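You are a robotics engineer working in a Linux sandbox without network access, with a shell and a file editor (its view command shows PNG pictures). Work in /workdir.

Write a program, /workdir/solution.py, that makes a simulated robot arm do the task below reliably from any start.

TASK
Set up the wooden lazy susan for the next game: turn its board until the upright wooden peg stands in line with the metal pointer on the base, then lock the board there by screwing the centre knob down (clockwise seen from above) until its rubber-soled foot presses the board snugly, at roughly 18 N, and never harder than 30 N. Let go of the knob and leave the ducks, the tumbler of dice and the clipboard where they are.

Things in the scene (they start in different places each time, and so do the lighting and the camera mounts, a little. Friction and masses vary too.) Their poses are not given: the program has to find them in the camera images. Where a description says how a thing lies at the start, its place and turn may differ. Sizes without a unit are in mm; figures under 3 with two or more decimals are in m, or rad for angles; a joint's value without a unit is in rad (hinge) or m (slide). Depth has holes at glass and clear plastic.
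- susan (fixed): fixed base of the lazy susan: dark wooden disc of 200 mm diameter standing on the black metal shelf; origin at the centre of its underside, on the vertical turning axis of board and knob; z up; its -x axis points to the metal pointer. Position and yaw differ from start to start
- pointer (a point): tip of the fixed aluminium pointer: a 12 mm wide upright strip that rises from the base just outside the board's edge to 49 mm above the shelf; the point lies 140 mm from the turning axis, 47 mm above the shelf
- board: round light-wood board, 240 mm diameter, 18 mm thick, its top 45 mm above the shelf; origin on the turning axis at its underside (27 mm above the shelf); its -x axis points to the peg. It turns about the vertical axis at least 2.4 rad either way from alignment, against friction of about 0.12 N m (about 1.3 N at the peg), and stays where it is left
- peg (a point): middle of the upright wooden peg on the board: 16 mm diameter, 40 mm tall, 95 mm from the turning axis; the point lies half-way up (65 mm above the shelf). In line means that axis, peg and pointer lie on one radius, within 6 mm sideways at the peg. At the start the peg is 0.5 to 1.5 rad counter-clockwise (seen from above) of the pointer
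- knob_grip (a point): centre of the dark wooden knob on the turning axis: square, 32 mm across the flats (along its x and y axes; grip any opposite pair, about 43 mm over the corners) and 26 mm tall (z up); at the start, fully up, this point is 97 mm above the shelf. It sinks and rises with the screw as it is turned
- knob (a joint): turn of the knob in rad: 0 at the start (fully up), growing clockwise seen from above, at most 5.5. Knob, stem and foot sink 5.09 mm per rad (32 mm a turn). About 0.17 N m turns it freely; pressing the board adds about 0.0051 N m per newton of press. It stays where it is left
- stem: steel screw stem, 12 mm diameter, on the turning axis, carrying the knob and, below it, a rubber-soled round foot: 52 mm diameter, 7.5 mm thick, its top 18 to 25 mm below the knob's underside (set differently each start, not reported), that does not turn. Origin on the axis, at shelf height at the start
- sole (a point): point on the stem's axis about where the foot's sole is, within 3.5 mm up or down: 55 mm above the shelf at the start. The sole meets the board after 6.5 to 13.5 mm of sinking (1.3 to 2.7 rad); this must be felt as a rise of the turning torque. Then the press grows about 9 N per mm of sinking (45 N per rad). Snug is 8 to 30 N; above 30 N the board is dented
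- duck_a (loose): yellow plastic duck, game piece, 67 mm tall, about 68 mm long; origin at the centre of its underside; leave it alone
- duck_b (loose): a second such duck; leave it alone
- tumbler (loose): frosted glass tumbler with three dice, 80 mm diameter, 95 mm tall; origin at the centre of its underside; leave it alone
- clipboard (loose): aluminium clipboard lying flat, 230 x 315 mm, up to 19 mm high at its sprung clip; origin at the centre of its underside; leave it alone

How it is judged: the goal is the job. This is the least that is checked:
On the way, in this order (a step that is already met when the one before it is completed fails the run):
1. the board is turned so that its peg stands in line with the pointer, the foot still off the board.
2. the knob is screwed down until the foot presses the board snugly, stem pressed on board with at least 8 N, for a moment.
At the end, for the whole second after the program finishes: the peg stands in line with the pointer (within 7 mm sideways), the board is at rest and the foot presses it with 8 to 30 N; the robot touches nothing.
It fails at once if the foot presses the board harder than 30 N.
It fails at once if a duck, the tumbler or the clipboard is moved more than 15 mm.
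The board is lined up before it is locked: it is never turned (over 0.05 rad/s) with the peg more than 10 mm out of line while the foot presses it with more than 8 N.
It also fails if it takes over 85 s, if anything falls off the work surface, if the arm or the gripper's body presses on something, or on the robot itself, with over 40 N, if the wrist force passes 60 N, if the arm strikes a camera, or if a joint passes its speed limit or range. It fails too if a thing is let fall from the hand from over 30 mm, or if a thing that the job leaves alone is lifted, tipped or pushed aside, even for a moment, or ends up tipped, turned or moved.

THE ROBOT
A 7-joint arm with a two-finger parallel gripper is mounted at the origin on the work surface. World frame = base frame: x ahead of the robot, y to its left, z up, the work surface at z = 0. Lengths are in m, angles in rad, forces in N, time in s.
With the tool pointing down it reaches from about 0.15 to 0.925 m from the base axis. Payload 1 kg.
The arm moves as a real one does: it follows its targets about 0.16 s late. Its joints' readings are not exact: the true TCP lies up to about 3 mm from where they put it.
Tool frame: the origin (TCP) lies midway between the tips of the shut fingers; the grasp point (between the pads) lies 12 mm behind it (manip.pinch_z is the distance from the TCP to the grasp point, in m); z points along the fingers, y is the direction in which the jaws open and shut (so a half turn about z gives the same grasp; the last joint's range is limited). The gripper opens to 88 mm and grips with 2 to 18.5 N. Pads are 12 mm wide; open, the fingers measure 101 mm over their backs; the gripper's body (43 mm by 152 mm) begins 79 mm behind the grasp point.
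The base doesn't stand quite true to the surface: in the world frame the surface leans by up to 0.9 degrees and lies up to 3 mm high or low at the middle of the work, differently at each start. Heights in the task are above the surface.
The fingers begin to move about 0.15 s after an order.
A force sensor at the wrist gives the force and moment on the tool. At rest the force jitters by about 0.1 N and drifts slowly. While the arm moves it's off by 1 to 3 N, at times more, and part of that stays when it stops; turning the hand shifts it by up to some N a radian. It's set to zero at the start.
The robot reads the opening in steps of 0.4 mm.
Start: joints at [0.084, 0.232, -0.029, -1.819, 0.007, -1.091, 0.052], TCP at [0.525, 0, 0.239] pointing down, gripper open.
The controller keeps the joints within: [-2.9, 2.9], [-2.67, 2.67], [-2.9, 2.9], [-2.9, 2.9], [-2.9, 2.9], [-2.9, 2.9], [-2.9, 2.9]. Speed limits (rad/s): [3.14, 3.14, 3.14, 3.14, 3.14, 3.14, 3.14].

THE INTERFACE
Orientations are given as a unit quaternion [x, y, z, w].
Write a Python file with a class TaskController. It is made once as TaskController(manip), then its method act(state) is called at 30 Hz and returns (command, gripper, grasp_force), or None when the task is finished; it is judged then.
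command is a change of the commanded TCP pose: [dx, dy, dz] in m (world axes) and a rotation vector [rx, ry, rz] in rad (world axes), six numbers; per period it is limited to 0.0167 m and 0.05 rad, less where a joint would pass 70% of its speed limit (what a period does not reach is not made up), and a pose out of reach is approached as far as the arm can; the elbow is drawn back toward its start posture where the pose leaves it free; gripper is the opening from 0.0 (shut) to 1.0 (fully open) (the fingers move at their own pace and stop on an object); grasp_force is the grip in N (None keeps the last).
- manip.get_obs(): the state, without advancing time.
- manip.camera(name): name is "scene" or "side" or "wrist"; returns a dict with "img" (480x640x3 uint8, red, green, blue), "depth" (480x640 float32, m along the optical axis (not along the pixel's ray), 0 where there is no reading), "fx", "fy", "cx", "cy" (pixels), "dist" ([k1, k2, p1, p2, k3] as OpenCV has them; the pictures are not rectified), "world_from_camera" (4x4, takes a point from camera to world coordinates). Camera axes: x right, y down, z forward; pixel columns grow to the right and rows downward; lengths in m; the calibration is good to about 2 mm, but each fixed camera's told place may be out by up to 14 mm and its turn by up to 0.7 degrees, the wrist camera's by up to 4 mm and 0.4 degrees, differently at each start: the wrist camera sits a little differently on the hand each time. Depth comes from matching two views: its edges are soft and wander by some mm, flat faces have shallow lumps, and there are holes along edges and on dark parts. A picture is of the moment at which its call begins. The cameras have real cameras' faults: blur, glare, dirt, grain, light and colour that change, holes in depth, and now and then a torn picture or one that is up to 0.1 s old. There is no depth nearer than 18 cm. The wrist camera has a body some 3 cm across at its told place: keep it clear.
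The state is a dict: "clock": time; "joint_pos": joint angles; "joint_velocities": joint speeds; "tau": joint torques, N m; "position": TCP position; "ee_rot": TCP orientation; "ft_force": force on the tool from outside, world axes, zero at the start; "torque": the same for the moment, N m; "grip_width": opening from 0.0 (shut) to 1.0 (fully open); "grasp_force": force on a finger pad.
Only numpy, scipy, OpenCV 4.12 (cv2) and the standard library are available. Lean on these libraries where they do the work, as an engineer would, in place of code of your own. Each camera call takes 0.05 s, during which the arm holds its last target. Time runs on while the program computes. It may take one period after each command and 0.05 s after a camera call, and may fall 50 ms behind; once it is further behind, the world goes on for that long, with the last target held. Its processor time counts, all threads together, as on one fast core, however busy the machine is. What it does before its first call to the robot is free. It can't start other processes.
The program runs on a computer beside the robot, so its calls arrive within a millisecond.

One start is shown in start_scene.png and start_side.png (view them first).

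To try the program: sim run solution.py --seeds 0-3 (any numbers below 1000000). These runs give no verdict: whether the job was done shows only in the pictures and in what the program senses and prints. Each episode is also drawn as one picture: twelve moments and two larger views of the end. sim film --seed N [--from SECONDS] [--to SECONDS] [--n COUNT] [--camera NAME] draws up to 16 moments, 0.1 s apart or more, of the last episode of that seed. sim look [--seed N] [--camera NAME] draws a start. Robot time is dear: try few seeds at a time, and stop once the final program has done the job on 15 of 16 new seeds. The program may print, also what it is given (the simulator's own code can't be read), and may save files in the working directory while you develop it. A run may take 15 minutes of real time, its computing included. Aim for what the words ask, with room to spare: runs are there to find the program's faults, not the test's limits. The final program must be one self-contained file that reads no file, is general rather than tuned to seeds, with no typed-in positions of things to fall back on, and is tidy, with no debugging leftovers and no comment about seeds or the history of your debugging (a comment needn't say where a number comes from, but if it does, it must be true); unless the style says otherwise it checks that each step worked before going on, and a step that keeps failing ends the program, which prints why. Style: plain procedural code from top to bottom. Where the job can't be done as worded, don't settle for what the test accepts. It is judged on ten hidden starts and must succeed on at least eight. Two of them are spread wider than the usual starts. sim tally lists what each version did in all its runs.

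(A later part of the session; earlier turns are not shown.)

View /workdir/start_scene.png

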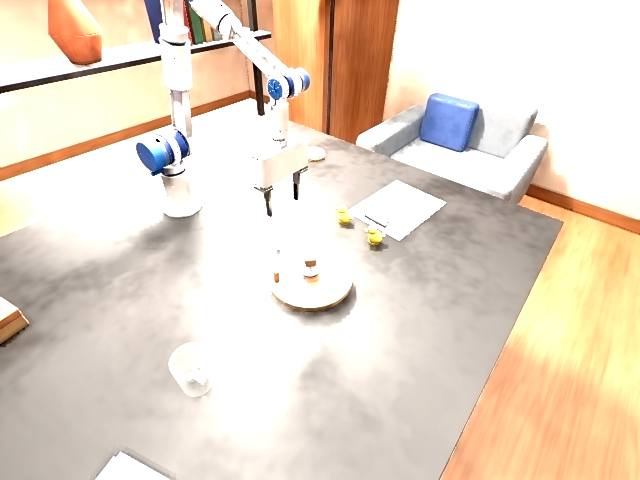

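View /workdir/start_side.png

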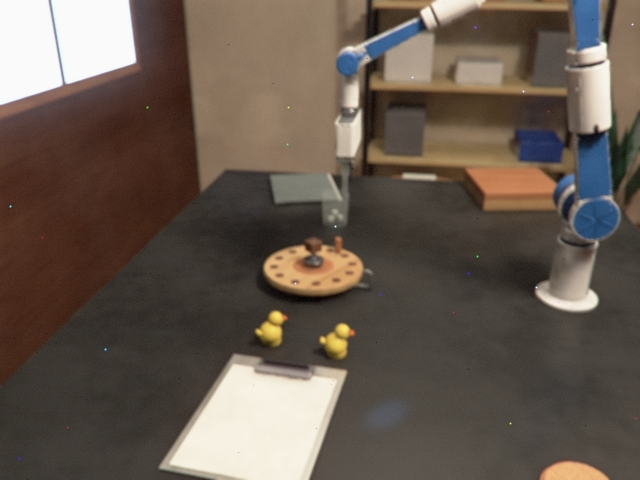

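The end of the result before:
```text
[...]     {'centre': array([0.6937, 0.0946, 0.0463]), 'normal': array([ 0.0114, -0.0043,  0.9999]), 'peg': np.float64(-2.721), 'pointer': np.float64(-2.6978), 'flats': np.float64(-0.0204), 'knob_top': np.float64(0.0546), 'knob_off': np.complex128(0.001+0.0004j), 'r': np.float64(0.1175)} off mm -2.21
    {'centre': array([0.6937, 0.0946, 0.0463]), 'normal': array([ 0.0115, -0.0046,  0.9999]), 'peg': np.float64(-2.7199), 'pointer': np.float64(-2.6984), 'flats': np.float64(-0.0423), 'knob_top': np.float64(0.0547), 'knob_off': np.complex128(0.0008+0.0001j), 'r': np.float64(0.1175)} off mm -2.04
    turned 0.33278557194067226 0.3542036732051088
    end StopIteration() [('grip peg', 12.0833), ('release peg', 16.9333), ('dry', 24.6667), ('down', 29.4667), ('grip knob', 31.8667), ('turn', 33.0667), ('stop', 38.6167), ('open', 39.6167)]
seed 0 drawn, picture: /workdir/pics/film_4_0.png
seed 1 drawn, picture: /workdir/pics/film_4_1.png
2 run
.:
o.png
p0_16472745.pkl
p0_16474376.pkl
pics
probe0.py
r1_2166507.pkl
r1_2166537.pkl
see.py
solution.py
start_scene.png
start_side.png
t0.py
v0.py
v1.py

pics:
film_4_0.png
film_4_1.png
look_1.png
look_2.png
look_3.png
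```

```bash
cd /workdir; cat > plot.py <<'E'
import pickle,sys,numpy as np,cv2
from scipy.spatial.transform import Rotation as R
def panel(t,ys,lo,hi,name,marks,W=1800,H=230):
    im=np.full((H,W,3),255,'u1')
    X=lambda x:((x-t[0])/(t[-1]-t[0])*(W-60)+55); Y=lambda y:(H-5-(y-lo)/(hi-lo)*(H-10))
    for v in np.linspace(lo,hi,9):
        cv2.line(im,(55,int(Y(v))),(W,int(Y(v))),(220,220,220)); cv2.putText(im,'%.3g'%v,(0,int(Y(v))+4),0,.4,(0,0,0))
    for n,m in marks: cv2.line(im,(int(X(m)),0),(int(X(m)),H),(150,150,150)); cv2.putText(im,'%s %.1f'%(n,m),(int(X(m)),25),0,.4,(0,0,0))
    for y,c in zip(ys.T,[(0,0,255),(0,160,0),(255,0,0)]): cv2.polylines(im,[np.c_[X(t),Y(y)].astype('i4')],False,c)
    cv2.putText(im,name,(60,12),0,.5,(0,0,0)); return im
if __name__=='__main__':
  out=[]
  for f in sys.argv[1:]:
    shots,marks,log=pickle.load(open(f,'rb'))
    g=lambda k:np.array([s[k] for s in log]); t=g('clock')
    out+=[panel(t,g('ft_force'),-10,10,f+' F',marks),panel(t,g('torque')[:,2:],-.1,.3,'Tz',marks),panel(t,np.c_[g('joint_pos')[:,6],g('grasp_force')/10,g('grip_width')*2],-3,3,'j7',marks,H=120)]
  cv2.imwrite('o.png',np.vstack(out))
E
python3 plot.py r1_*.pkl
```

View /workdir/o.png

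View /workdir/pics/film_4_0.png

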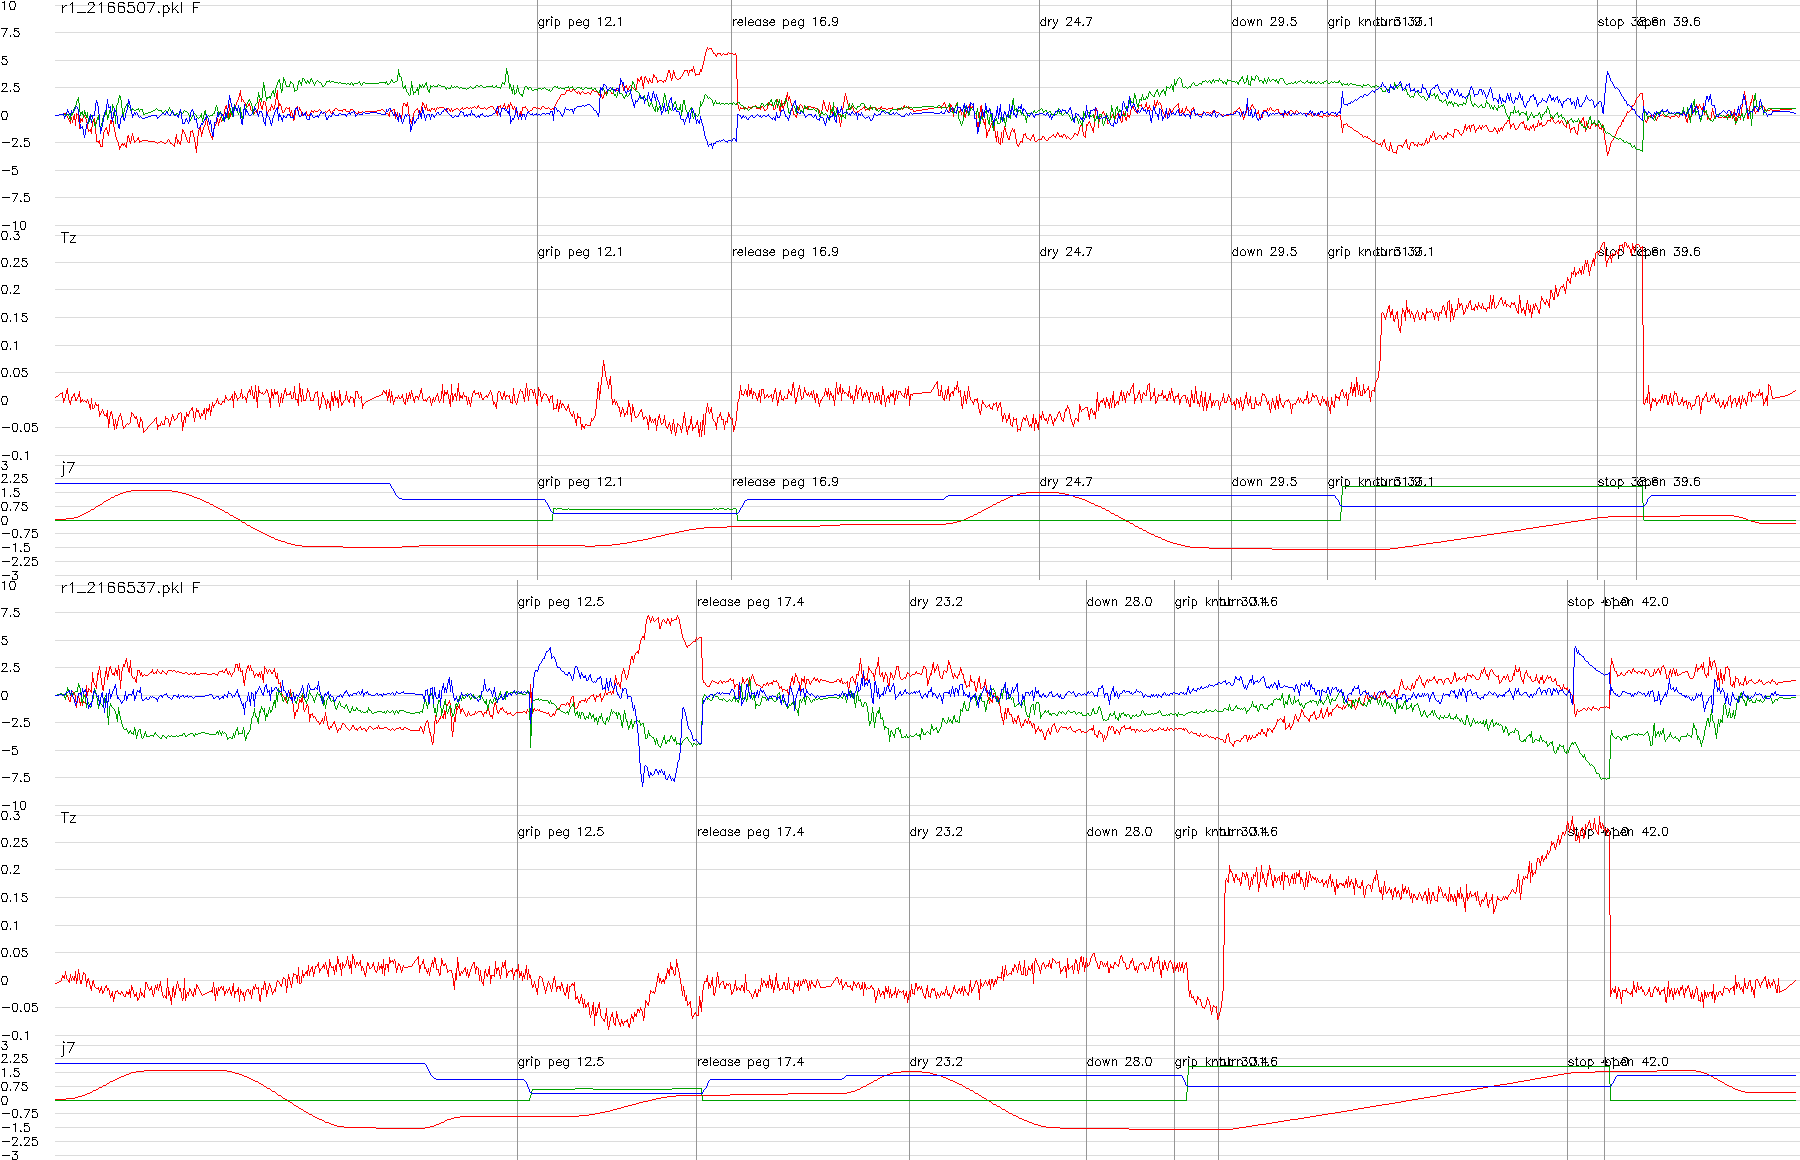

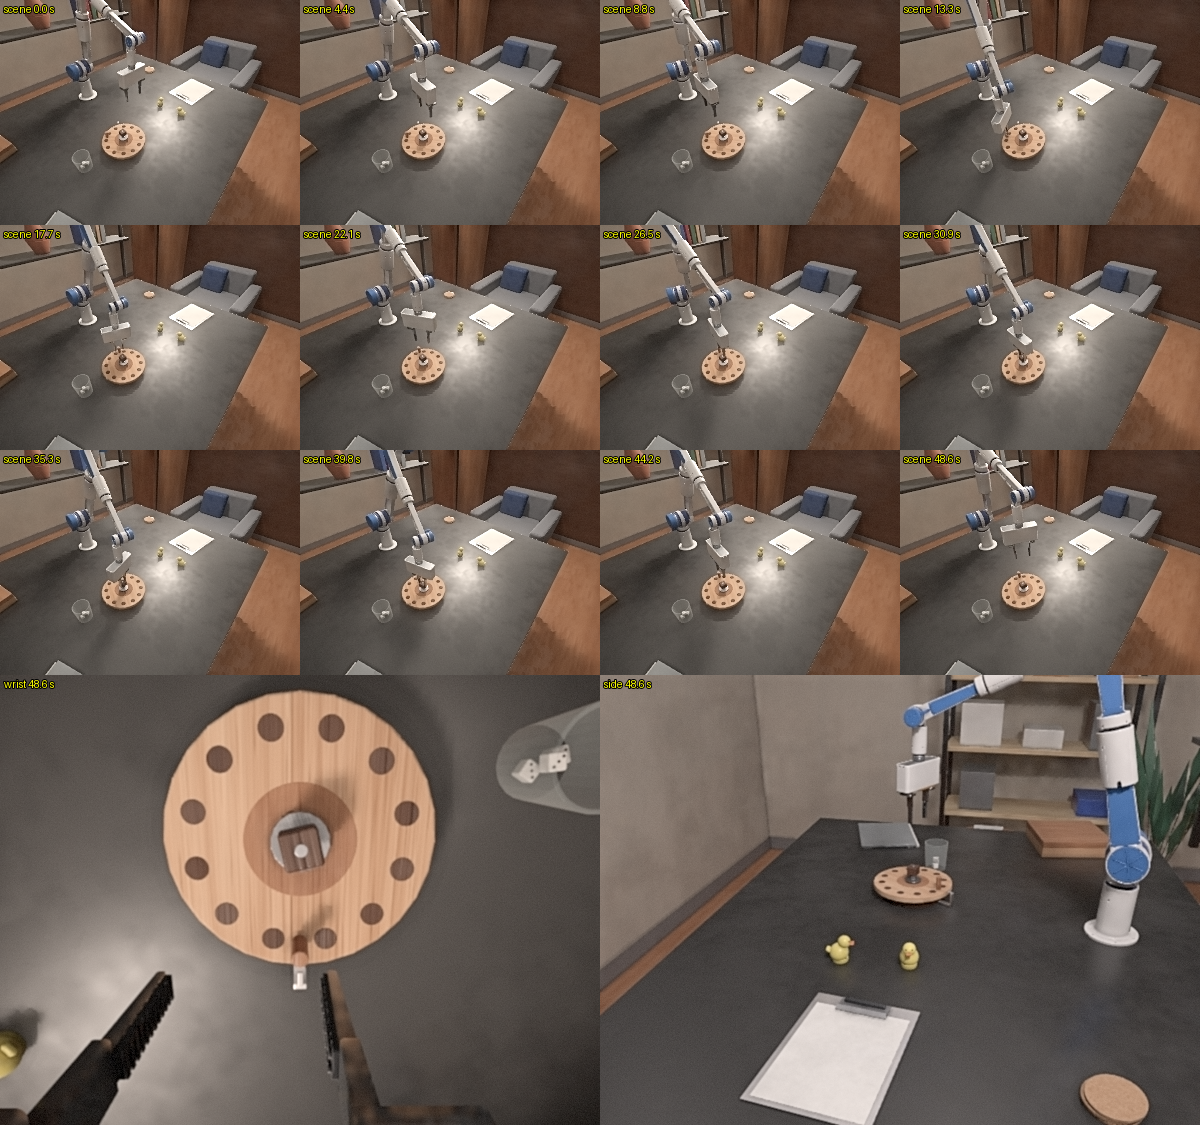

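```bash
cd /workdir; cat > a1.py <<'E'
import pickle,glob,numpy as np,cv2
from see import *
from plot import panel
out=[];crops=[]
for f in sorted(glob.glob('r1_*.pkl')):
    shots,marks,log=pickle.load(open(f,'rb')); M=dict(marks)
    g=lambda k:np.array([s[k] for s in log]); t=g('clock')
    x=Rotation.from_quat(g('ee_rot')).apply([1,0,0]); yaw=np.unwrap(np.arctan2(x[:,1],x[:,0])); tz=g('torque')[:,2]
    d=(t>M['dry'])&(t<M['down']); k=(t>M['turn'])&(t<M['open'])
    p=np.polynomial.Polynomial.fit(yaw[d],tz[d],4); print('bias res',np.std(tz[d]-p(yaw[d])), np.std(tz[t<M['dry']][:300]-p(yaw[t<M['dry']][:300])))
    a=yaw[k][0]-yaw[k]; y=tz[k]-p(yaw[k]); m=a>0.15
    r=optimize.least_squares(lambda q:q[0]+q[1]*np.maximum(0,a[m]-q[2])-y[m],[.17,.23,a[-1]-.4]); print(r.x,a[-1],np.std(r.fun))
    out.append(panel(a,np.c_[y,p(yaw[k])],-.05,.35,f,[]))
    c=locate_board([s for n,_,s in shots[:3]]); row=[]
    for n,tt,s in shots[3:]:
        try: m=measure(s,c)
        except Failure as e: continue
        P,_=point_cloud(s); h=(P-m['centre'])@m['normal']; r=np.linalg.norm((P-m['centre'])[...,:2],axis=-1)
        ft=(r<0.024)&(h<0.03)
        print(round(tt,1),'foot',ft.sum(),np.round(np.percentile(h[ft],[25,50,75])*1e3,1) if ft.any() else 0,'knob',round(m['knob_top']*1e3,1))
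        z=cv2.applyColorMap(np.clip(np.nan_to_num((h+.05)/.12*255),0,255).astype('u1'),cv2.COLORMAP_TURBO); z[np.isnan(h)]=0
        row.append(np.vstack([s['img'][:340,90:540,::-1],z[:340,90:540]]))
    crops.append(np.hstack([row[i] for i in (0,2,-3,-1)]))
cv2.imwrite('o.png',np.vstack(out+crops))
E
python3 a1.py
```

View /workdir/o.png

```text
bias res 0.009850957296031245 0.009837835839041277
[0.1564288  0.20367789 1.3556356 ] 1.925609803248909 0.010147538324185718
2.2 foot 985 [13.4 14.3 15.4] knob 64.4
2.5 foot 954 [13.6 14.3 15.7] knob 64.4
7.8 foot 1022 [13.4 14.3 15.4] knob 64.4
8.0 foot 1007 [13.4 14.3 15.3] knob 64.4
21.5 foot 934 [13.6 14.4 15.7] knob 64.3
21.9 foot 951 [13.5 14.3 15.9] knob 64.4
43.0 foot 961 [ 6.2  7.  10.4] knob 54.6
43.4 foot 963 [6.2 7.  9.5] knob 54.7
bias res 0.008747977038127599 0.009386638921248568
[0.16709613 0.19654371 2.62782698] 3.291168788085886 0.010357610020448852
3.9 foot 856 [19.8 20.5 21.4] knob 64.4
4.0 foot 902 [20.  20.6 21.6] knob 64.5
9.5 foot 996 [19.8 20.5 21.6] knob 64.4
9.7 foot 990 [19.7 20.5 21.5] knob 64.4
20.8 foot 917 [19.7 20.5 21.6] knob 64.5
21.0 foot 949 [19.7 20.6 21.6] knob 64.5
46.8 foot 1022 [ 6.1  7.  10.6] knob 47.8
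47.0 foot 1012 [ 6.1  6.9 10.4] knob 47.8
```

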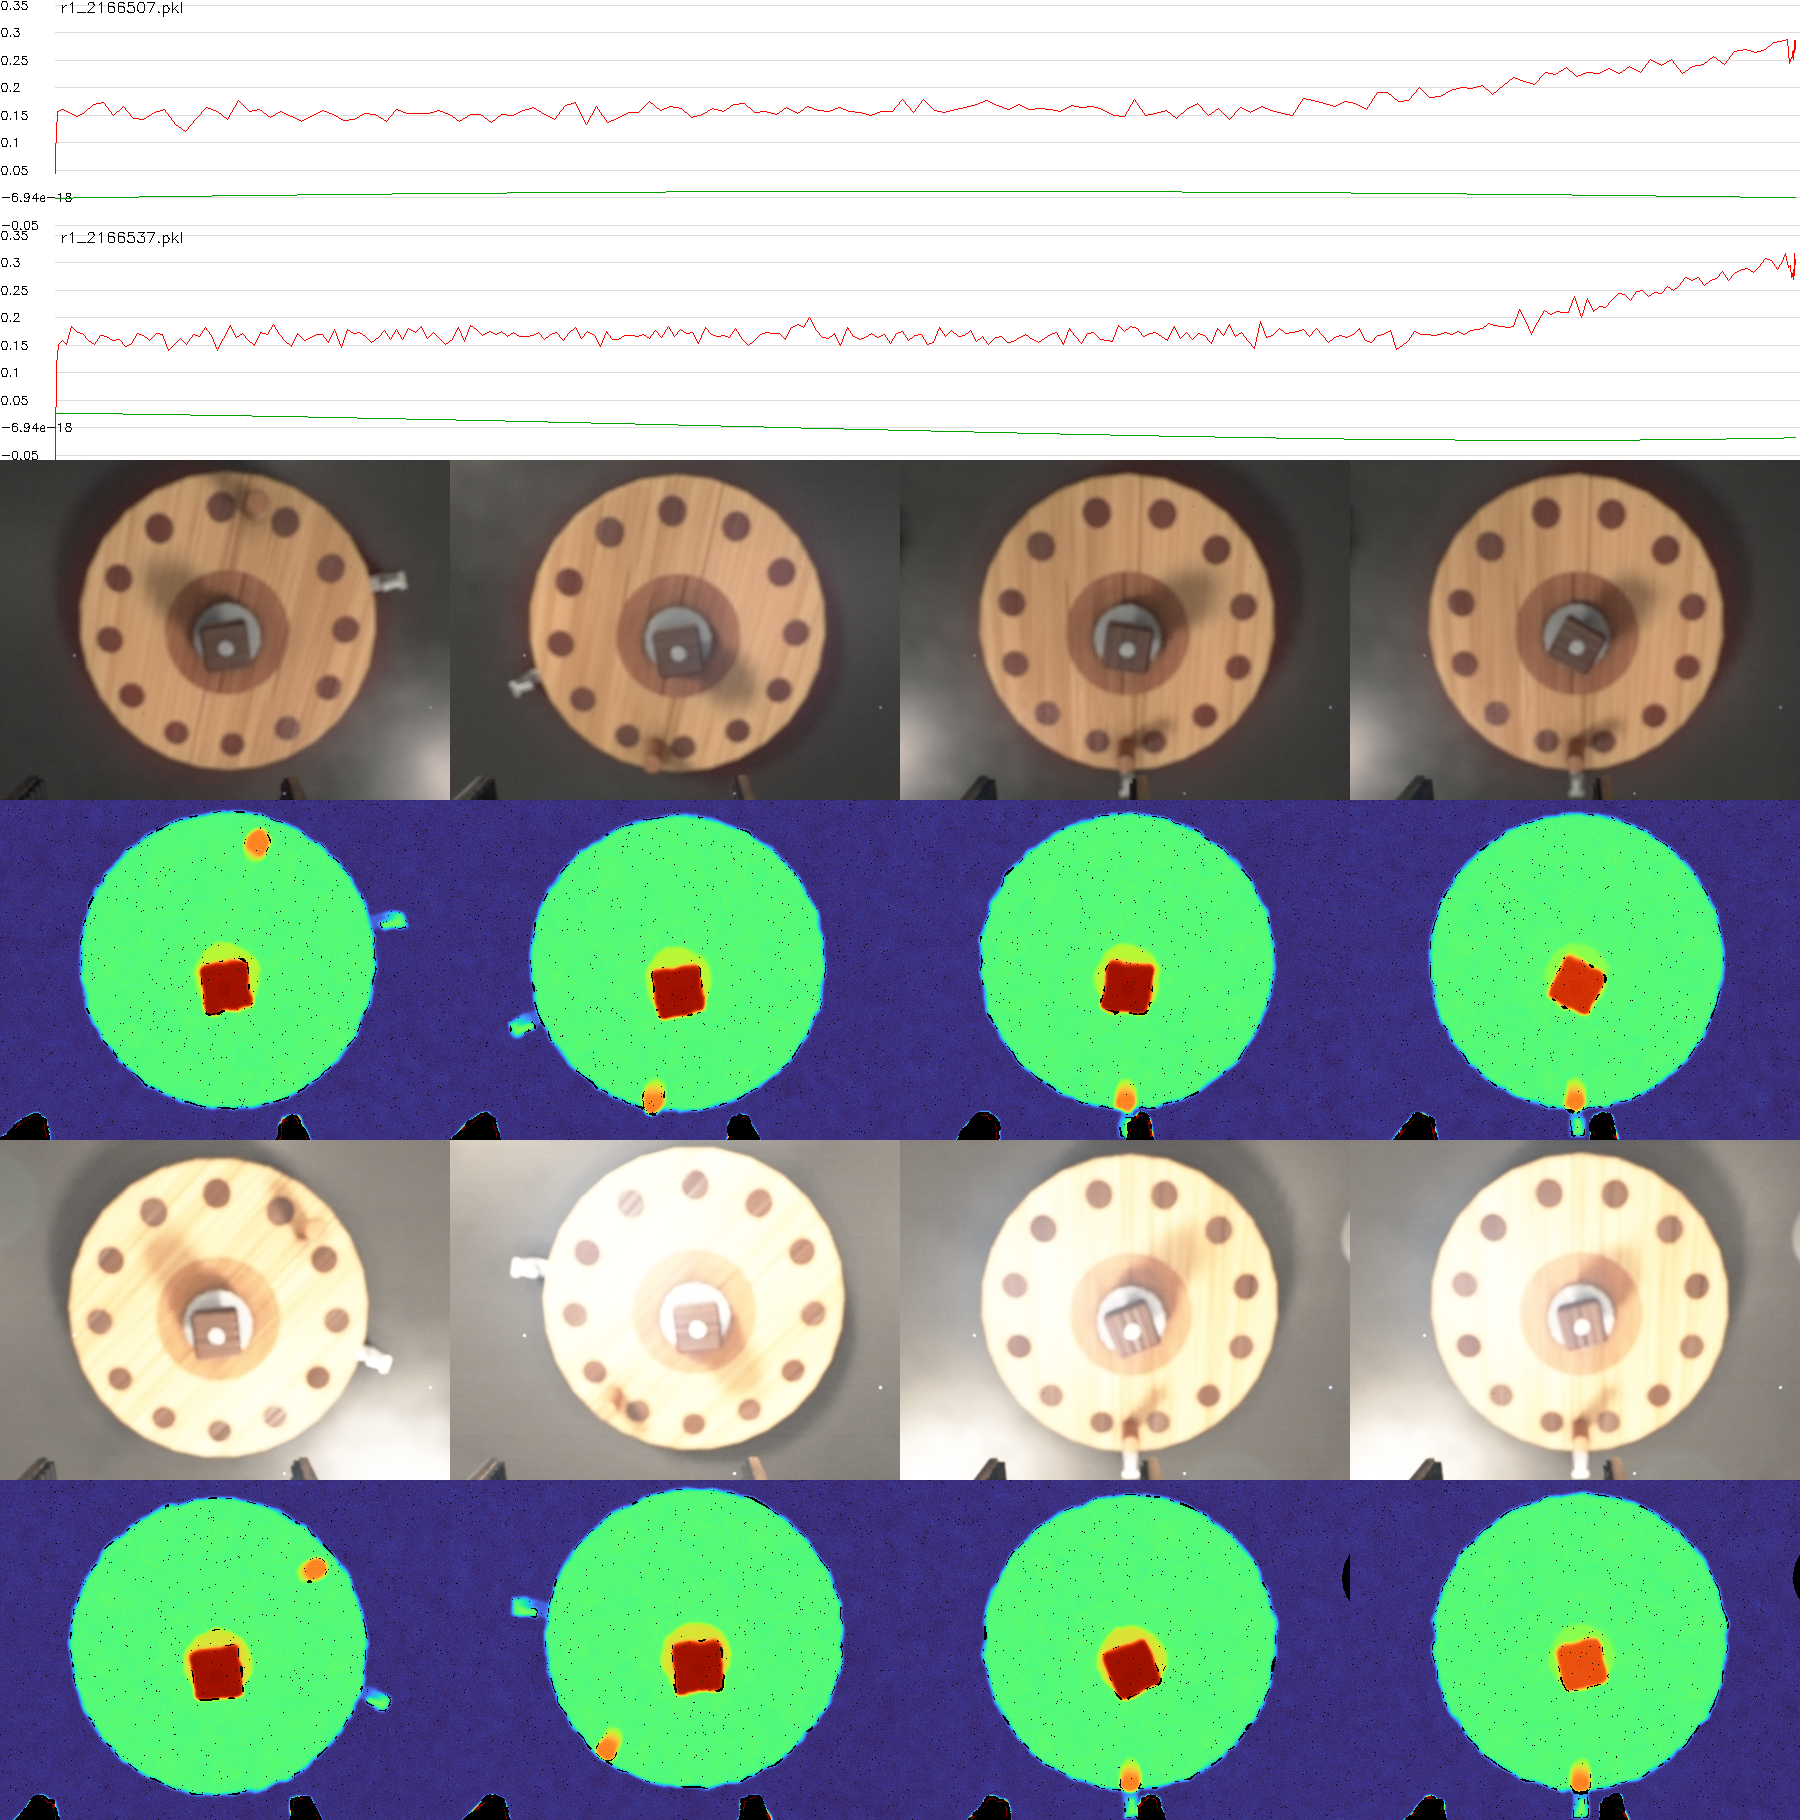

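```bash
cd /workdir; cat > solution.py <<'E'
"""Line the lazy susan's peg up with its pointer, then screw the knob down snugly.

The job is a chain of generators, each yielding one TCP command per control period.
Bearings and yaws are counter-clockwise angles about the vertical, in rad.
"""
from types import SimpleNamespace

import cv2
import numpy as np
from scipy import ndimage, optimize, signal
from scipy.spatial.transform import Rotation

# The robot.
DT = 1 / 30
LAG = 0.16
FULL_OPENING = 0.088
YAW_RANGE = 2.6             # of the hand, either way from the arm's own bearing
UP = np.array([0.0, 0.0, 1.0])

# The lazy susan. Heights count from the top of the board.
BOARD_RADIUS = 0.120
BOARD_ABOVE_SHELF = 0.045
PEG_RADIUS = 0.095
PEG_WIDTH = 0.016
KNOB_WIDTH = 0.032
FOOT_THICKNESS = 0.0075
SINK_PER_RAD = 0.00509
PRESS_PER_RAD = 45.0
TORQUE_PER_PRESS = 0.0051

# Heights of the TCP.
VIEW_HEIGHT = 0.20
CLEAR_HEIGHT = 0.095
PEG_GRIP_HEIGHT = 0.017
KNOB_GRIP_HEIGHT = 0.042

# Aims and limits.
AIM_IN_LINE = 0.002         # sideways error at the peg that needs no correcting
IN_LINE = 0.005             # largest measured error that counts as lined up
TARGET_PRESS = 18.0
MAX_KNOB_TURN = 3.6
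MAX_KNOB_TORQUE = 0.42
BUMP_FORCE = 10.0
JAM_FORCE = 25.0
TRIES = 3


class Failure(Exception):
    """A step of the job could not be done."""


def wrap(angle, period=2 * np.pi):
    return (angle + period / 2) % period - period / 2


def heading(angle):
    return np.array([np.cos(angle), np.sin(angle), 0.0])


def bearing(vector):
    return np.arctan2(vector[1], vector[0])


# ---------------------------------------------------------------- seeing

def point_cloud(shot, stride=1):
    """World point and world ray of each pixel; the point is NaN where there is no depth."""
    rows, cols = np.indices(shot["depth"].shape)[:, ::stride, ::stride]
    pixels = np.dstack([cols, rows]).astype(np.float32).reshape(-1, 1, 2)
    matrix = np.array([[shot["fx"], 0, shot["cx"]], [0, shot["fy"], shot["cy"]], [0, 0, 1]])
    flat = cv2.undistortPoints(pixels, matrix, np.asarray(shot["dist"])).reshape(*rows.shape, 2)
    pose = shot["world_from_camera"]
    rays = np.dstack([flat, np.ones(rows.shape)]) @ pose[:3, :3].T
    depth = shot["depth"][::stride, ::stride]
    return pose[:3, 3] + rays * np.where(depth > 0, depth, np.nan)[..., None], rays


def fit_plane(points):
    """Coefficients of the plane z = a x + b y + c through most of the points."""
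    points = points[::max(1, len(points) // 3000)]
    design = np.column_stack([points[:, :2], np.ones(len(points))])
    return optimize.least_squares(lambda k: design @ k - points[:, 2], [0, 0, np.median(points[:, 2])],
                                  loss="cauchy", f_scale=0.003).x


def height_over(plane, points):
    return points[..., 2] - points[..., :2] @ plane[:2] - plane[2]


def largest_blob(mask, avoid=None):
    """The mask's largest connected part, leaving out those that reach into `avoid`."""
    labels, _ = ndimage.label(mask)
    sizes = np.bincount(labels.ravel())
    sizes[0] = 0
    if avoid is not None:
        sizes[labels[avoid]] = 0
    return mask & (labels == np.argmax(sizes))


def locate_board(shots):
    """Rough centre of the board's top: the best free-standing disc of its size and height."""
    cell = 0.01
    edges = np.arange(0.0, 1.1, cell), np.arange(-0.8, 0.8, cell)
    votes = np.zeros([len(edge) - 1 for edge in edges])
    for shot in shots:
        points = point_cloud(shot, 2)[0].reshape(-1, 3)
        points = points[(points[:, 0] > 0) & (points[:, 0] < 1.1) & (np.abs(points[:, 1]) < 0.8)]
        shelf = points[np.abs(points[:, 2]) < 0.03]
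        if len(shelf) < 1000:
            continue
        height = height_over(fit_plane(shelf), points)
        raised = np.histogram2d(*points[np.abs(height - BOARD_ABOVE_SHELF) < 0.015, :2].T, edges)[0]
        bare = np.histogram2d(*points[np.abs(height) < 0.015, :2].T, edges)[0]
        votes += np.sign(raised - bare)
    radius = np.hypot(*np.mgrid[-18:19, -18:19]) * cell
    disc = radius < BOARD_RADIUS
    ring = (radius > BOARD_RADIUS + cell) & (radius < 0.18)
    score = (signal.fftconvolve(np.clip(votes, -1, 1), disc * 1.0, "same")
             - signal.fftconvolve(np.clip(votes, 0, 1), ring * 2.0, "same")) / disc.sum()
    i, j = np.unravel_index(np.argmax(score), score.shape)
    if score[i, j] < 0.3:
        raise Failure("no camera sees the board")
    return np.array([edges[0][i] + cell / 2, edges[1][j] + cell / 2, BOARD_ABOVE_SHELF])


def measure(shot, guess):
    """The lazy susan as one wrist picture shows it; a part that is not seen is NaN."""
    points, rays = point_cloud(shot)
    eye = shot["world_from_camera"][:3, 3]
    near = np.linalg.norm(points[..., :2] - guess[:2], axis=-1) < BOARD_RADIUS
    top = points[near & (np.abs(points[..., 2] - guess[2]) < 0.02)]
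    if len(top) < 10000:
        raise Failure("the board is not in view")
    plane = fit_plane(top)
    normal = np.array([-plane[0], -plane[1], 1.0]) / np.hypot(1.0, np.hypot(*plane[:2]))
    height = height_over(plane, points)

    def on_level(mask, level):
        """Where the masked pixels' rays meet the plane `level` above the board, as x + iy."""
        descent = rays[mask][:, 2] - rays[mask][:, :2] @ plane[:2]
        return (eye + rays[mask] * ((level - height_over(plane, eye)) / descent)[:, None]) @ [1, 1j, 0]

    # The rim, where board pixels give way to shelf pixels, gives the turning axis.
    board = ndimage.binary_fill_holes(largest_blob((height > -0.02) & (height < 0.08)))
    by_shelf = ndimage.binary_dilation(height < -0.03, iterations=4)
    rim = on_level(board & ~ndimage.binary_erosion(board, border_value=1) & by_shelf, 0.0)
    if len(rim) < 200:
        raise Failure("too little of the board's rim is in view")
    x, y, size = optimize.least_squares(lambda c: np.abs(rim - c[0] - 1j * c[1]) - c[2],
                                        [*guess[:2], BOARD_RADIUS], loss="cauchy", f_scale=0.0015).x
    if abs(size - BOARD_RADIUS) > 0.007:
        raise Failure("the disc in view is not the size of the board")
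    centre = np.array([x, y, plane @ [x, y, 1]])
    spot = (points - centre - height[..., None] * normal) @ [1, 1j, 0]
    radius = np.abs(spot)

    # Peg and pointer stand alone: a blob that runs on outward or out of the picture is neither.
    outside = radius > 0.16
    outside[[0, -1], :] = outside[:, [0, -1]] = True

    def bearing_of(mask):
        blob = mask & largest_blob(ndimage.binary_dilation(mask), outside)
        return np.angle(spot[blob].mean()) if blob.sum() >= 25 else np.nan

    peg = bearing_of((np.abs(radius - PEG_RADIUS) < 0.018) & (height > 0.015) & (height < 0.05))
    pointer = bearing_of((radius > 0.129) & (radius < 0.17) & (height > -0.03) & (height < 0.012))

    # The fourth moment of the knob's square top gives the bearing of its flats.
    knob = (radius < 0.03) & (height > 0.035) & (height < 0.08)
    flats = np.nan
    if knob.sum() > 200:
        level = np.percentile(height[knob], 50, method="nearest")
        face = on_level(ndimage.binary_fill_holes(largest_blob(knob & (np.abs(height - level) < 0.005))), level)
        flats = np.angle(-np.mean((face - face.mean()) ** 4)) / 4

    foot = (radius < 0.024) & (height < 0.03)
    gap = np.median(height[foot]) - FOOT_THICKNESS if foot.sum() > 100 else np.nan
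    return SimpleNamespace(centre=centre, normal=normal, peg=peg, pointer=pointer, flats=flats, gap=gap)


def pool(sightings, part, period=2 * np.pi):
    """Median of one part's value over the sightings that show it."""
    values = np.array([getattr(sighting, part) for sighting in sightings])
    values = values[np.isfinite(values)]
    if len(values) == 0:
        raise Failure(f"the pictures do not show the {part}")
    mean = np.angle(np.exp(2j * np.pi * values / period).sum()) * period / (2 * np.pi)
    return mean + np.median(wrap(values - mean, period))


# ---------------------------------------------------------------- moving

def hand_rotation(arm):
    return Rotation.from_quat(arm.state["ee_rot"])


def hand_yaw(arm):
    """Bearing of the tool's x axis, counted without a jump over the last joint's range."""
    ahead = bearing(arm.state["position"])
    return ahead + wrap(bearing(hand_rotation(arm).apply([1, 0, 0])) - ahead)


def point_on(susan, height, radius=0.0, angle=0.0):
    """World point from cylindrical coordinates about the turning axis."""
    lean = Rotation.from_rotvec(np.cross(UP, susan.normal))
    return susan.centre + lean.apply(radius * heading(angle) + height * UP)


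def ease(duration):
    """Shares of a smooth move, from 0 to 1, one for each period."""
    time = np.linspace(0, 1, round(duration / DT) + 1)
    return time ** 2 * (3 - 2 * time)


def hold(seconds):
    for _ in range(round(seconds / DT)):
        yield np.zeros(6)


def watch_force(arm, rest, limit, doing):
    force = np.linalg.norm(arm.state["ft_force"] - rest)
    if force > limit:
        raise Failure(f"met a force of {force:.0f} N while {doing}")


def move(arm, position, yaw, normal=UP, speed=0.25, limit=JAM_FORCE):
    """Take the hand straight to `position`, pointing against `normal`, and check that it arrives."""
    rest = arm.state["ft_force"]
    for _ in range(TRIES):
        shift, turn = position - arm.state["position"], yaw - hand_yaw(arm)
        tilt = np.cross(hand_rotation(arm).apply(-UP), normal)
        distance = np.linalg.norm(shift)
        duration = max(0.3, 1.5 * distance / speed, np.sqrt(7.5 * distance), 1.15 * abs(turn))
        for share in np.diff(ease(duration)):
            yield share * np.concatenate([shift, tilt + turn * normal])
            watch_force(arm, rest, limit, "moving")
        yield from hold(0.4)
        if np.linalg.norm(position - arm.state["position"]) < 0.0015 and abs(yaw - hand_yaw(arm)) < 0.01:
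            return
    raise Failure(f"the hand does not get to {np.round(position, 3)}")


def grip(arm, susan, name, position, yaw, width, force):
    """From above `position`, go down round a thing `width` wide and close on it."""
    yield from move(arm, position, yaw, susan.normal, speed=0.08, limit=BUMP_FORCE)
    arm.opening, arm.grip_force = 0.0, force
    yield from hold(1.0)
    check_held(arm, name, width)


def check_held(arm, name, width):
    held = arm.state["grip_width"] * FULL_OPENING
    if abs(held - width) > 0.003:
        raise Failure(f"the {name} is not held squarely: the jaws are {held * 1000:.0f} mm apart")


def let_go(arm, susan):
    """Open the jaws and rise straight up until the fingers are clear of everything."""
    if arm.opening == 0.0:
        arm.opening = 0.7
        yield from hold(0.7)
    rise = CLEAR_HEIGHT - (arm.state["position"] - susan.centre) @ susan.normal
    if rise > 0.005:
        yield from move(arm, arm.state["position"] + rise * susan.normal, hand_yaw(arm), susan.normal)
    arm.opening = 1.0


def look(arm, susan, yaw, lead):
    """Sightings from above, with the wrist camera `lead` beyond the axis along the hand's yaw."""
    arm.opening = 1.0
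    camera = Rotation.from_euler("z", yaw).apply(arm.camera_offset * [1, 1, 0])
    yield from move(arm, susan.centre + lead * heading(yaw) - camera + VIEW_HEIGHT * UP, yaw)
    sightings = []
    for _ in range(2 * TRIES):
        try:
            sightings.append(measure(arm.manip.camera("wrist"), susan.centre))
        except Failure as failure:
            reason = str(failure)
        yield from hold(DT)
        if len(sightings) == 3:
            return sightings
    raise Failure(reason)


# ---------------------------------------------------------------- the steps of the job

def retry(arm, susan, step):
    """Run a step, backing off and starting it afresh if it fails."""
    for tries_left in reversed(range(TRIES)):
        try:
            return (yield from step(arm, susan))
        except Failure as failure:
            if not tries_left:
                raise
            print(f"Trying again: {failure}.")
            yield from let_go(arm, susan)


def survey(arm, susan):
    """Find the lazy susan and measure it from two opposite yaws, which cancels the camera mount's error."""
    shots = [arm.manip.camera(name) for name in ("scene", "side", "wrist")]
    arm.camera_offset = Rotation.from_euler("z", -hand_yaw(arm)).apply(
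        shots[-1]["world_from_camera"][:3, 3] - arm.state["position"])
    susan.centre = locate_board(shots)
    susan.ahead = bearing(susan.centre)
    sightings = []
    for side in (-1, 1):
        sightings += yield from look(arm, susan, susan.ahead + side * np.pi / 2, lead=0.05)
    susan.centre = np.mean([sighting.centre for sighting in sightings], axis=0)
    susan.normal = np.mean([sighting.normal for sighting in sightings], axis=0)
    susan.peg = pool(sightings, "peg")
    susan.pointer = pool(sightings, "pointer")
    susan.flats = pool(sightings, "flats", np.pi / 2)
    susan.sightings = sightings


def sight_line(arm, susan):
    """Look along the pointer's radius; return the peg's sideways error and the sightings."""
    yaw = susan.ahead + np.clip(wrap(susan.pointer + np.pi - susan.ahead), -2.0, 2.0)
    sightings = yield from look(arm, susan, yaw, lead=0.025)
    susan.sightings += sightings
    susan.peg = pool(sightings, "peg")
    susan.pointer = pool(susan.sightings, "pointer")
    return PEG_RADIUS * wrap(susan.peg - susan.pointer), sightings


def carry_peg(arm, susan, goal):
    """Take the peg with the jaws across its radius and carry it round to the bearing `goal`."""
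    start, turn = susan.peg, wrap(goal - susan.peg)
    yaw = susan.ahead + wrap(start + turn / 2 - susan.ahead, np.pi) - turn / 2
    arm.opening = 0.6
    yield from move(arm, point_on(susan, CLEAR_HEIGHT, PEG_RADIUS, start), yaw, susan.normal)
    rest = arm.state["ft_force"]
    yield from grip(arm, susan, "peg", point_on(susan, PEG_GRIP_HEIGHT, PEG_RADIUS, start), yaw, PEG_WIDTH, 5.0)
    angles = start + turn * ease(0.8 + 2 * abs(turn))
    for before, after in zip(angles, angles[1:]):
        shift = point_on(susan, 0, PEG_RADIUS, after) - point_on(susan, 0, PEG_RADIUS, before)
        yield np.concatenate([shift, (after - before) * susan.normal])
        watch_force(arm, rest, JAM_FORCE, "turning the board")
    yield from hold(0.5)
    check_held(arm, "peg", PEG_WIDTH)


def line_up(arm, susan):
    """Turn the board until the camera shows its peg in line with the pointer."""
    goal = susan.pointer
    for _ in range(TRIES):
        carried = True
        try:
            yield from carry_peg(arm, susan, goal)
        except Failure as failure:
            print(f"Turning the board: {failure}.")
            carried = False
        yield from let_go(arm, susan)
        error, _ = yield from sight_line(arm, susan)
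        print(f"The peg is {error * 1000:+.1f} mm out of line.")
        if abs(error) < AIM_IN_LINE:
            return
        if carried and abs(error) < PEG_WIDTH:
            goal -= error / PEG_RADIUS
    if abs(error) > IN_LINE:
        raise Failure("the peg does not come into line with the pointer")


def wrench(arm, susan):
    """The force on the tool and the moment about the turning axis, as four numbers."""
    return np.append(arm.state["ft_force"], arm.state["torque"] @ susan.normal)


def take_knob(arm, susan):
    """Wind the hand back over the knob and grip it.

    Returns the sensor's own reading as a function of yaw, learnt while winding back in free air.
    """
    yaw = susan.ahead + YAW_RANGE - (susan.ahead + YAW_RANGE - susan.flats) % (np.pi / 2)
    above = point_on(susan, CLEAR_HEIGHT)
    arm.opening = 0.7
    yield from move(arm, above, yaw - MAX_KNOB_TURN, susan.normal)
    yaws, readings = [], []
    for command in move(arm, above, yaw, susan.normal):
        yield command
        yaws.append(hand_yaw(arm) - yaw)
        readings.append(wrench(arm, susan))
    curve = np.polynomial.polynomial.polyfit(yaws, readings, 4)
    yield from grip(arm, susan, "knob", point_on(susan, KNOB_GRIP_HEIGHT), yaw, KNOB_WIDTH, 18.5)
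    return lambda at_yaw: np.polynomial.polynomial.polyval(at_yaw - yaw, curve)


def felt_press(turns, torques):
    """The foot's press now, from fitting level friction followed by the screw's ramp to the recent torque."""
    turns, torques = np.array(turns), np.array(torques)
    recent = turns > max(0.2, turns[-1] - 1.3)
    if turns[-1] < 0.6:
        return 0.0
    contacts = turns[-1] - np.arange(0, min(0.8, turns[-1] - 0.5), 0.005)
    ramps = PRESS_PER_RAD * np.maximum(0, turns[recent] - contacts[:, None])
    return ramps[np.argmin(np.var(torques[recent] - TORQUE_PER_PRESS * ramps, axis=1)), -1]


def screw_down(arm, susan, bias):
    """Turn the held knob clockwise, sinking with it and giving way to side loads, until the press is snug."""
    start = hand_yaw(arm)
    turns, torques = [], []
    speed = 0.0
    while True:
        load = wrench(arm, susan) - bias(hand_yaw(arm))
        turns.append(start - hand_yaw(arm))
        torques.append(load[3])
        press = felt_press(turns, torques)
        if press + PRESS_PER_RAD * speed * LAG >= TARGET_PRESS:
            break
        if turns[-1] > MAX_KNOB_TURN - 0.05 or len(turns) * DT > 20:
            raise Failure("the foot was never felt to press the board")
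        if np.mean(torques[-5:]) > MAX_KNOB_TORQUE or np.linalg.norm(load[:3]) > JAM_FORCE:
            raise Failure("the knob is jammed")
        check_held(arm, "knob", KNOB_WIDTH)
        speed += np.clip((0.4 if press < 5 else 0.15) - speed, -2 * DT, 2 * DT)
        give = 0.00015 * load[:3]
        yield DT * np.concatenate([give - speed * SINK_PER_RAD * susan.normal, -speed * susan.normal])
    yield from hold(0.3)
    turned = start - hand_yaw(arm)
    press += PRESS_PER_RAD * (turned - turns[-1])
    print(f"The knob is turned {turned:.2f} rad; the foot presses with about {press:.0f} N.")


def check_result(arm, susan):
    """See that the foot is down and that the peg has stayed in line."""
    error, sightings = yield from sight_line(arm, susan)
    if pool(sightings, "gap") > 0.0015:
        raise Failure("the foot is still off the board")
    if abs(error) > IN_LINE:
        raise Failure(f"the board is locked with the peg {error * 1000:+.1f} mm out of line")
    print(f"Done: the foot is down and the peg is {error * 1000:+.1f} mm out of line.")


def job(arm):
    susan = SimpleNamespace(centre=np.zeros(3), normal=UP)
    try:
        yield from retry(arm, susan, survey)
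        yield from line_up(arm, susan)
        bias = yield from retry(arm, susan, take_knob)
        yield from screw_down(arm, susan, bias)
        yield from let_go(arm, susan)
        yield from check_result(arm, susan)
    except Failure as failure:
        print(f"Giving up: {failure}.")
        try:
            yield from let_go(arm, susan)
        except Failure as stuck:
            print(f"The hand cannot back off: {stuck}.")


class TaskController:
    def __init__(self, manip):
        self.arm = SimpleNamespace(manip=manip, state=None, camera_offset=None, opening=1.0, grip_force=5.0)
        self.commands = job(self.arm)

    def act(self, state):
        self.arm.state = state
        command = next(self.commands, None)
        if command is None:
            return None
        return command, self.arm.opening, self.arm.grip_force
E
cat > tail.py <<'E'

import pickle,time
_TC=TaskController; _sd=screw_down; _cr=check_result; D={'shots':[],'log':[],'marks':[]}
def screw_down(arm,susan,bias):
    D['marks'].append(('turn',arm.state['clock'])); D['y0']=hand_yaw(arm); D['rec']=[]; D['susan']=susan; D['gap0']=pool(susan.sightings,'gap')
    for c in _sd(arm,susan,bias):
        D['rec'].append(np.r_[D['y0']-hand_yaw(arm),wrench(arm,susan)-bias(hand_yaw(arm))]); yield c
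    D['marks'].append(('stop',arm.state['clock']))
    r=np.array(D['rec']); a,y=r[:,0],r[:,4]; m=a>.2
    q=optimize.least_squares(lambda q:q[0]+q[1]*np.maximum(0,a[m]-q[2])-y[m],[.17,.23,a[-1]-.4]).x
    print('DBG fric %.3f slope %.3f knee %.2f seen %.2f | press by angle %.1f by torque %.1f by sight %.1f | Fmax %.1f'%(*q,D['gap0']/SINK_PER_RAD,45*(a[-1]-q[2]),q[1]*(a[-1]-q[2])/.0051,45*(a[-1]-D['gap0']/SINK_PER_RAD),np.linalg.norm(r[:,1:4],axis=1).max()))
def check_result(arm,susan):
    yield from _cr(arm,susan)
    S=susan.sightings
    print('DBG c',susan.centre.round(3),'ptr',np.round([wrap(s.pointer-susan.pointer)*95 for s in S],1),'gap %.1f'%(pool(S[-3:],'gap')*1e3),'slip %.3f'%wrap(susan.flats-pool(S[-3:],'flats',np.pi/2)-D['rec'][-1][0],np.pi/2),'ptr dir %.2f'%wrap(susan.pointer-np.pi),'j7',np.round([f([s['joint_pos'][6] for s in D['log']]) for f in(min,max)],2))
class M:
    def __init__(s,m): s.m=m
    def camera(s,n):
        c=s.m.camera(n); D['shots'].append((n,0,c)); return c
class TaskController(_TC):
    def __init__(s,m): super().__init__(M(m))
    def act(s,st):
        D['log'].append(st); r=super().act(st)
        if r is None:
            n='/workdir/data/r_%d.pkl'%(time.time()*100%1e8); print(n)
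            pickle.dump((D['shots'],D['marks'],D['log'],D.get('rec')),open(n,'wb'))
        return r
E
mkdir -p data; cat solution.py tail.py > dbg.py; sim run dbg.py --seeds 2-5
```

```text
seed 2: ran (45.73 s, 1.71 s of it while the program computed)
  peaks (forces smoothed over 0.04 s; joint_speed as a share of its limit): {'wrist_N': 6.39, 'joint_speed': 0.41}
  printed:
    The peg is -1.9 mm out of line.
    The knob is turned 2.66 rad; the foot presses with about 18 N.
    DBG fric 0.169 slope 0.245 knee 2.26 seen 2.22 | press by angle 18.1 by torque 19.3 by sight 19.6 | Fmax 6.8
    Done: the foot is down and the peg is -1.8 mm out of line.
    DBG c [ 0.646 -0.006  0.044] ptr [   nan    nan    nan -188.4   72.6    0.     nan    nan    nan    nan
        nan    nan] gap -0.3 slip 0.041 ptr dir 1.57 j7 [-1.91  1.61]
    /workdir/data/r_21690735.pkl
seed 3: ran (51.03 s, 1.96 s of it while the program computed)
  peaks (forces smoothed over 0.04 s; joint_speed as a share of its limit): {'wrist_N': 10.74, 'joint_speed': 0.41}
  printed:
    The peg is -2.2 mm out of line.
    The peg is -0.7 mm out of line.
    The knob is turned 1.84 rad; the foot presses with about 18 N.
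    DBG fric 0.163 slope 0.330 knee 1.52 seen 1.45 | press by angle 14.6 by torque 21.0 by sight 17.5 | Fmax 7.7
    Done: the foot is down and the peg is -1.1 mm out of line.
    DBG c [ 0.597 -0.084  0.047] ptr [-119.3    nan    nan  119.3    nan    nan    nan    nan    nan    nan
        nan    nan    nan    nan    nan] gap -0.2 slip -0.021 ptr dir -0.01 j7 [-1.55  2.3 ]
    /workdir/data/r_21691861.pkl
seed 4: ran (40.43 s, 1.25 s of it while the program computed)
  peaks (forces smoothed over 0.04 s; joint_speed as a share of its limit): {'wrist_N': 8.8, 'joint_speed': 0.42}
  printed:
    The peg is -0.6 mm out of line.
    The knob is turned 2.49 rad; the foot presses with about 18 N.
    DBG fric 0.166 slope 0.284 knee 2.13 seen 2.03 | press by angle 16.4 by torque 20.2 by sight 21.0 | Fmax 6.7
    Done: the foot is down and the peg is -0.6 mm out of line.
    DBG c [0.551 0.008 0.048] ptr [ nan  nan  nan  0.1 -0.1  0.   nan  nan  nan  nan  nan  nan] gap -0.0 slip -0.017 ptr dir -0.43 j7 [-2.08  1.63]
    /workdir/data/r_21690803.pkl
seed 5: ran (43.31 s, 1.56 s of it while the program computed)
  peaks (forces smoothed over 0.04 s; joint_speed as a share of its limit): {'wrist_N': 8.01, 'joint_speed': 0.41}
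  printed:
    The peg is -1.3 mm out of line.
    The knob is turned 3.08 rad; the foot presses with about 18 N.
    DBG fric 0.165 slope 0.293 knee 2.73 seen 2.65 | press by angle 16.0 by torque 20.4 by sight 19.6 | Fmax 7.5
    Done: the foot is down and the peg is -1.3 mm out of line.
    DBG c [ 0.656 -0.059  0.042] ptr [nan nan  0. nan nan nan nan nan nan nan nan nan] gap 0.1 slip -0.024 ptr dir -1.38 j7 [-2.15  1.6 ]
    /workdir/data/r_21691213.pkl
seed 2 drawn, picture: /workdir/pics/film_8_2.png
seed 3 drawn, picture: /workdir/pics/film_8_3.png
seed 4 drawn, picture: /workdir/pics/film_8_4.png
seed 5 drawn, picture: /workdir/pics/film_8_5.png
4 run
```

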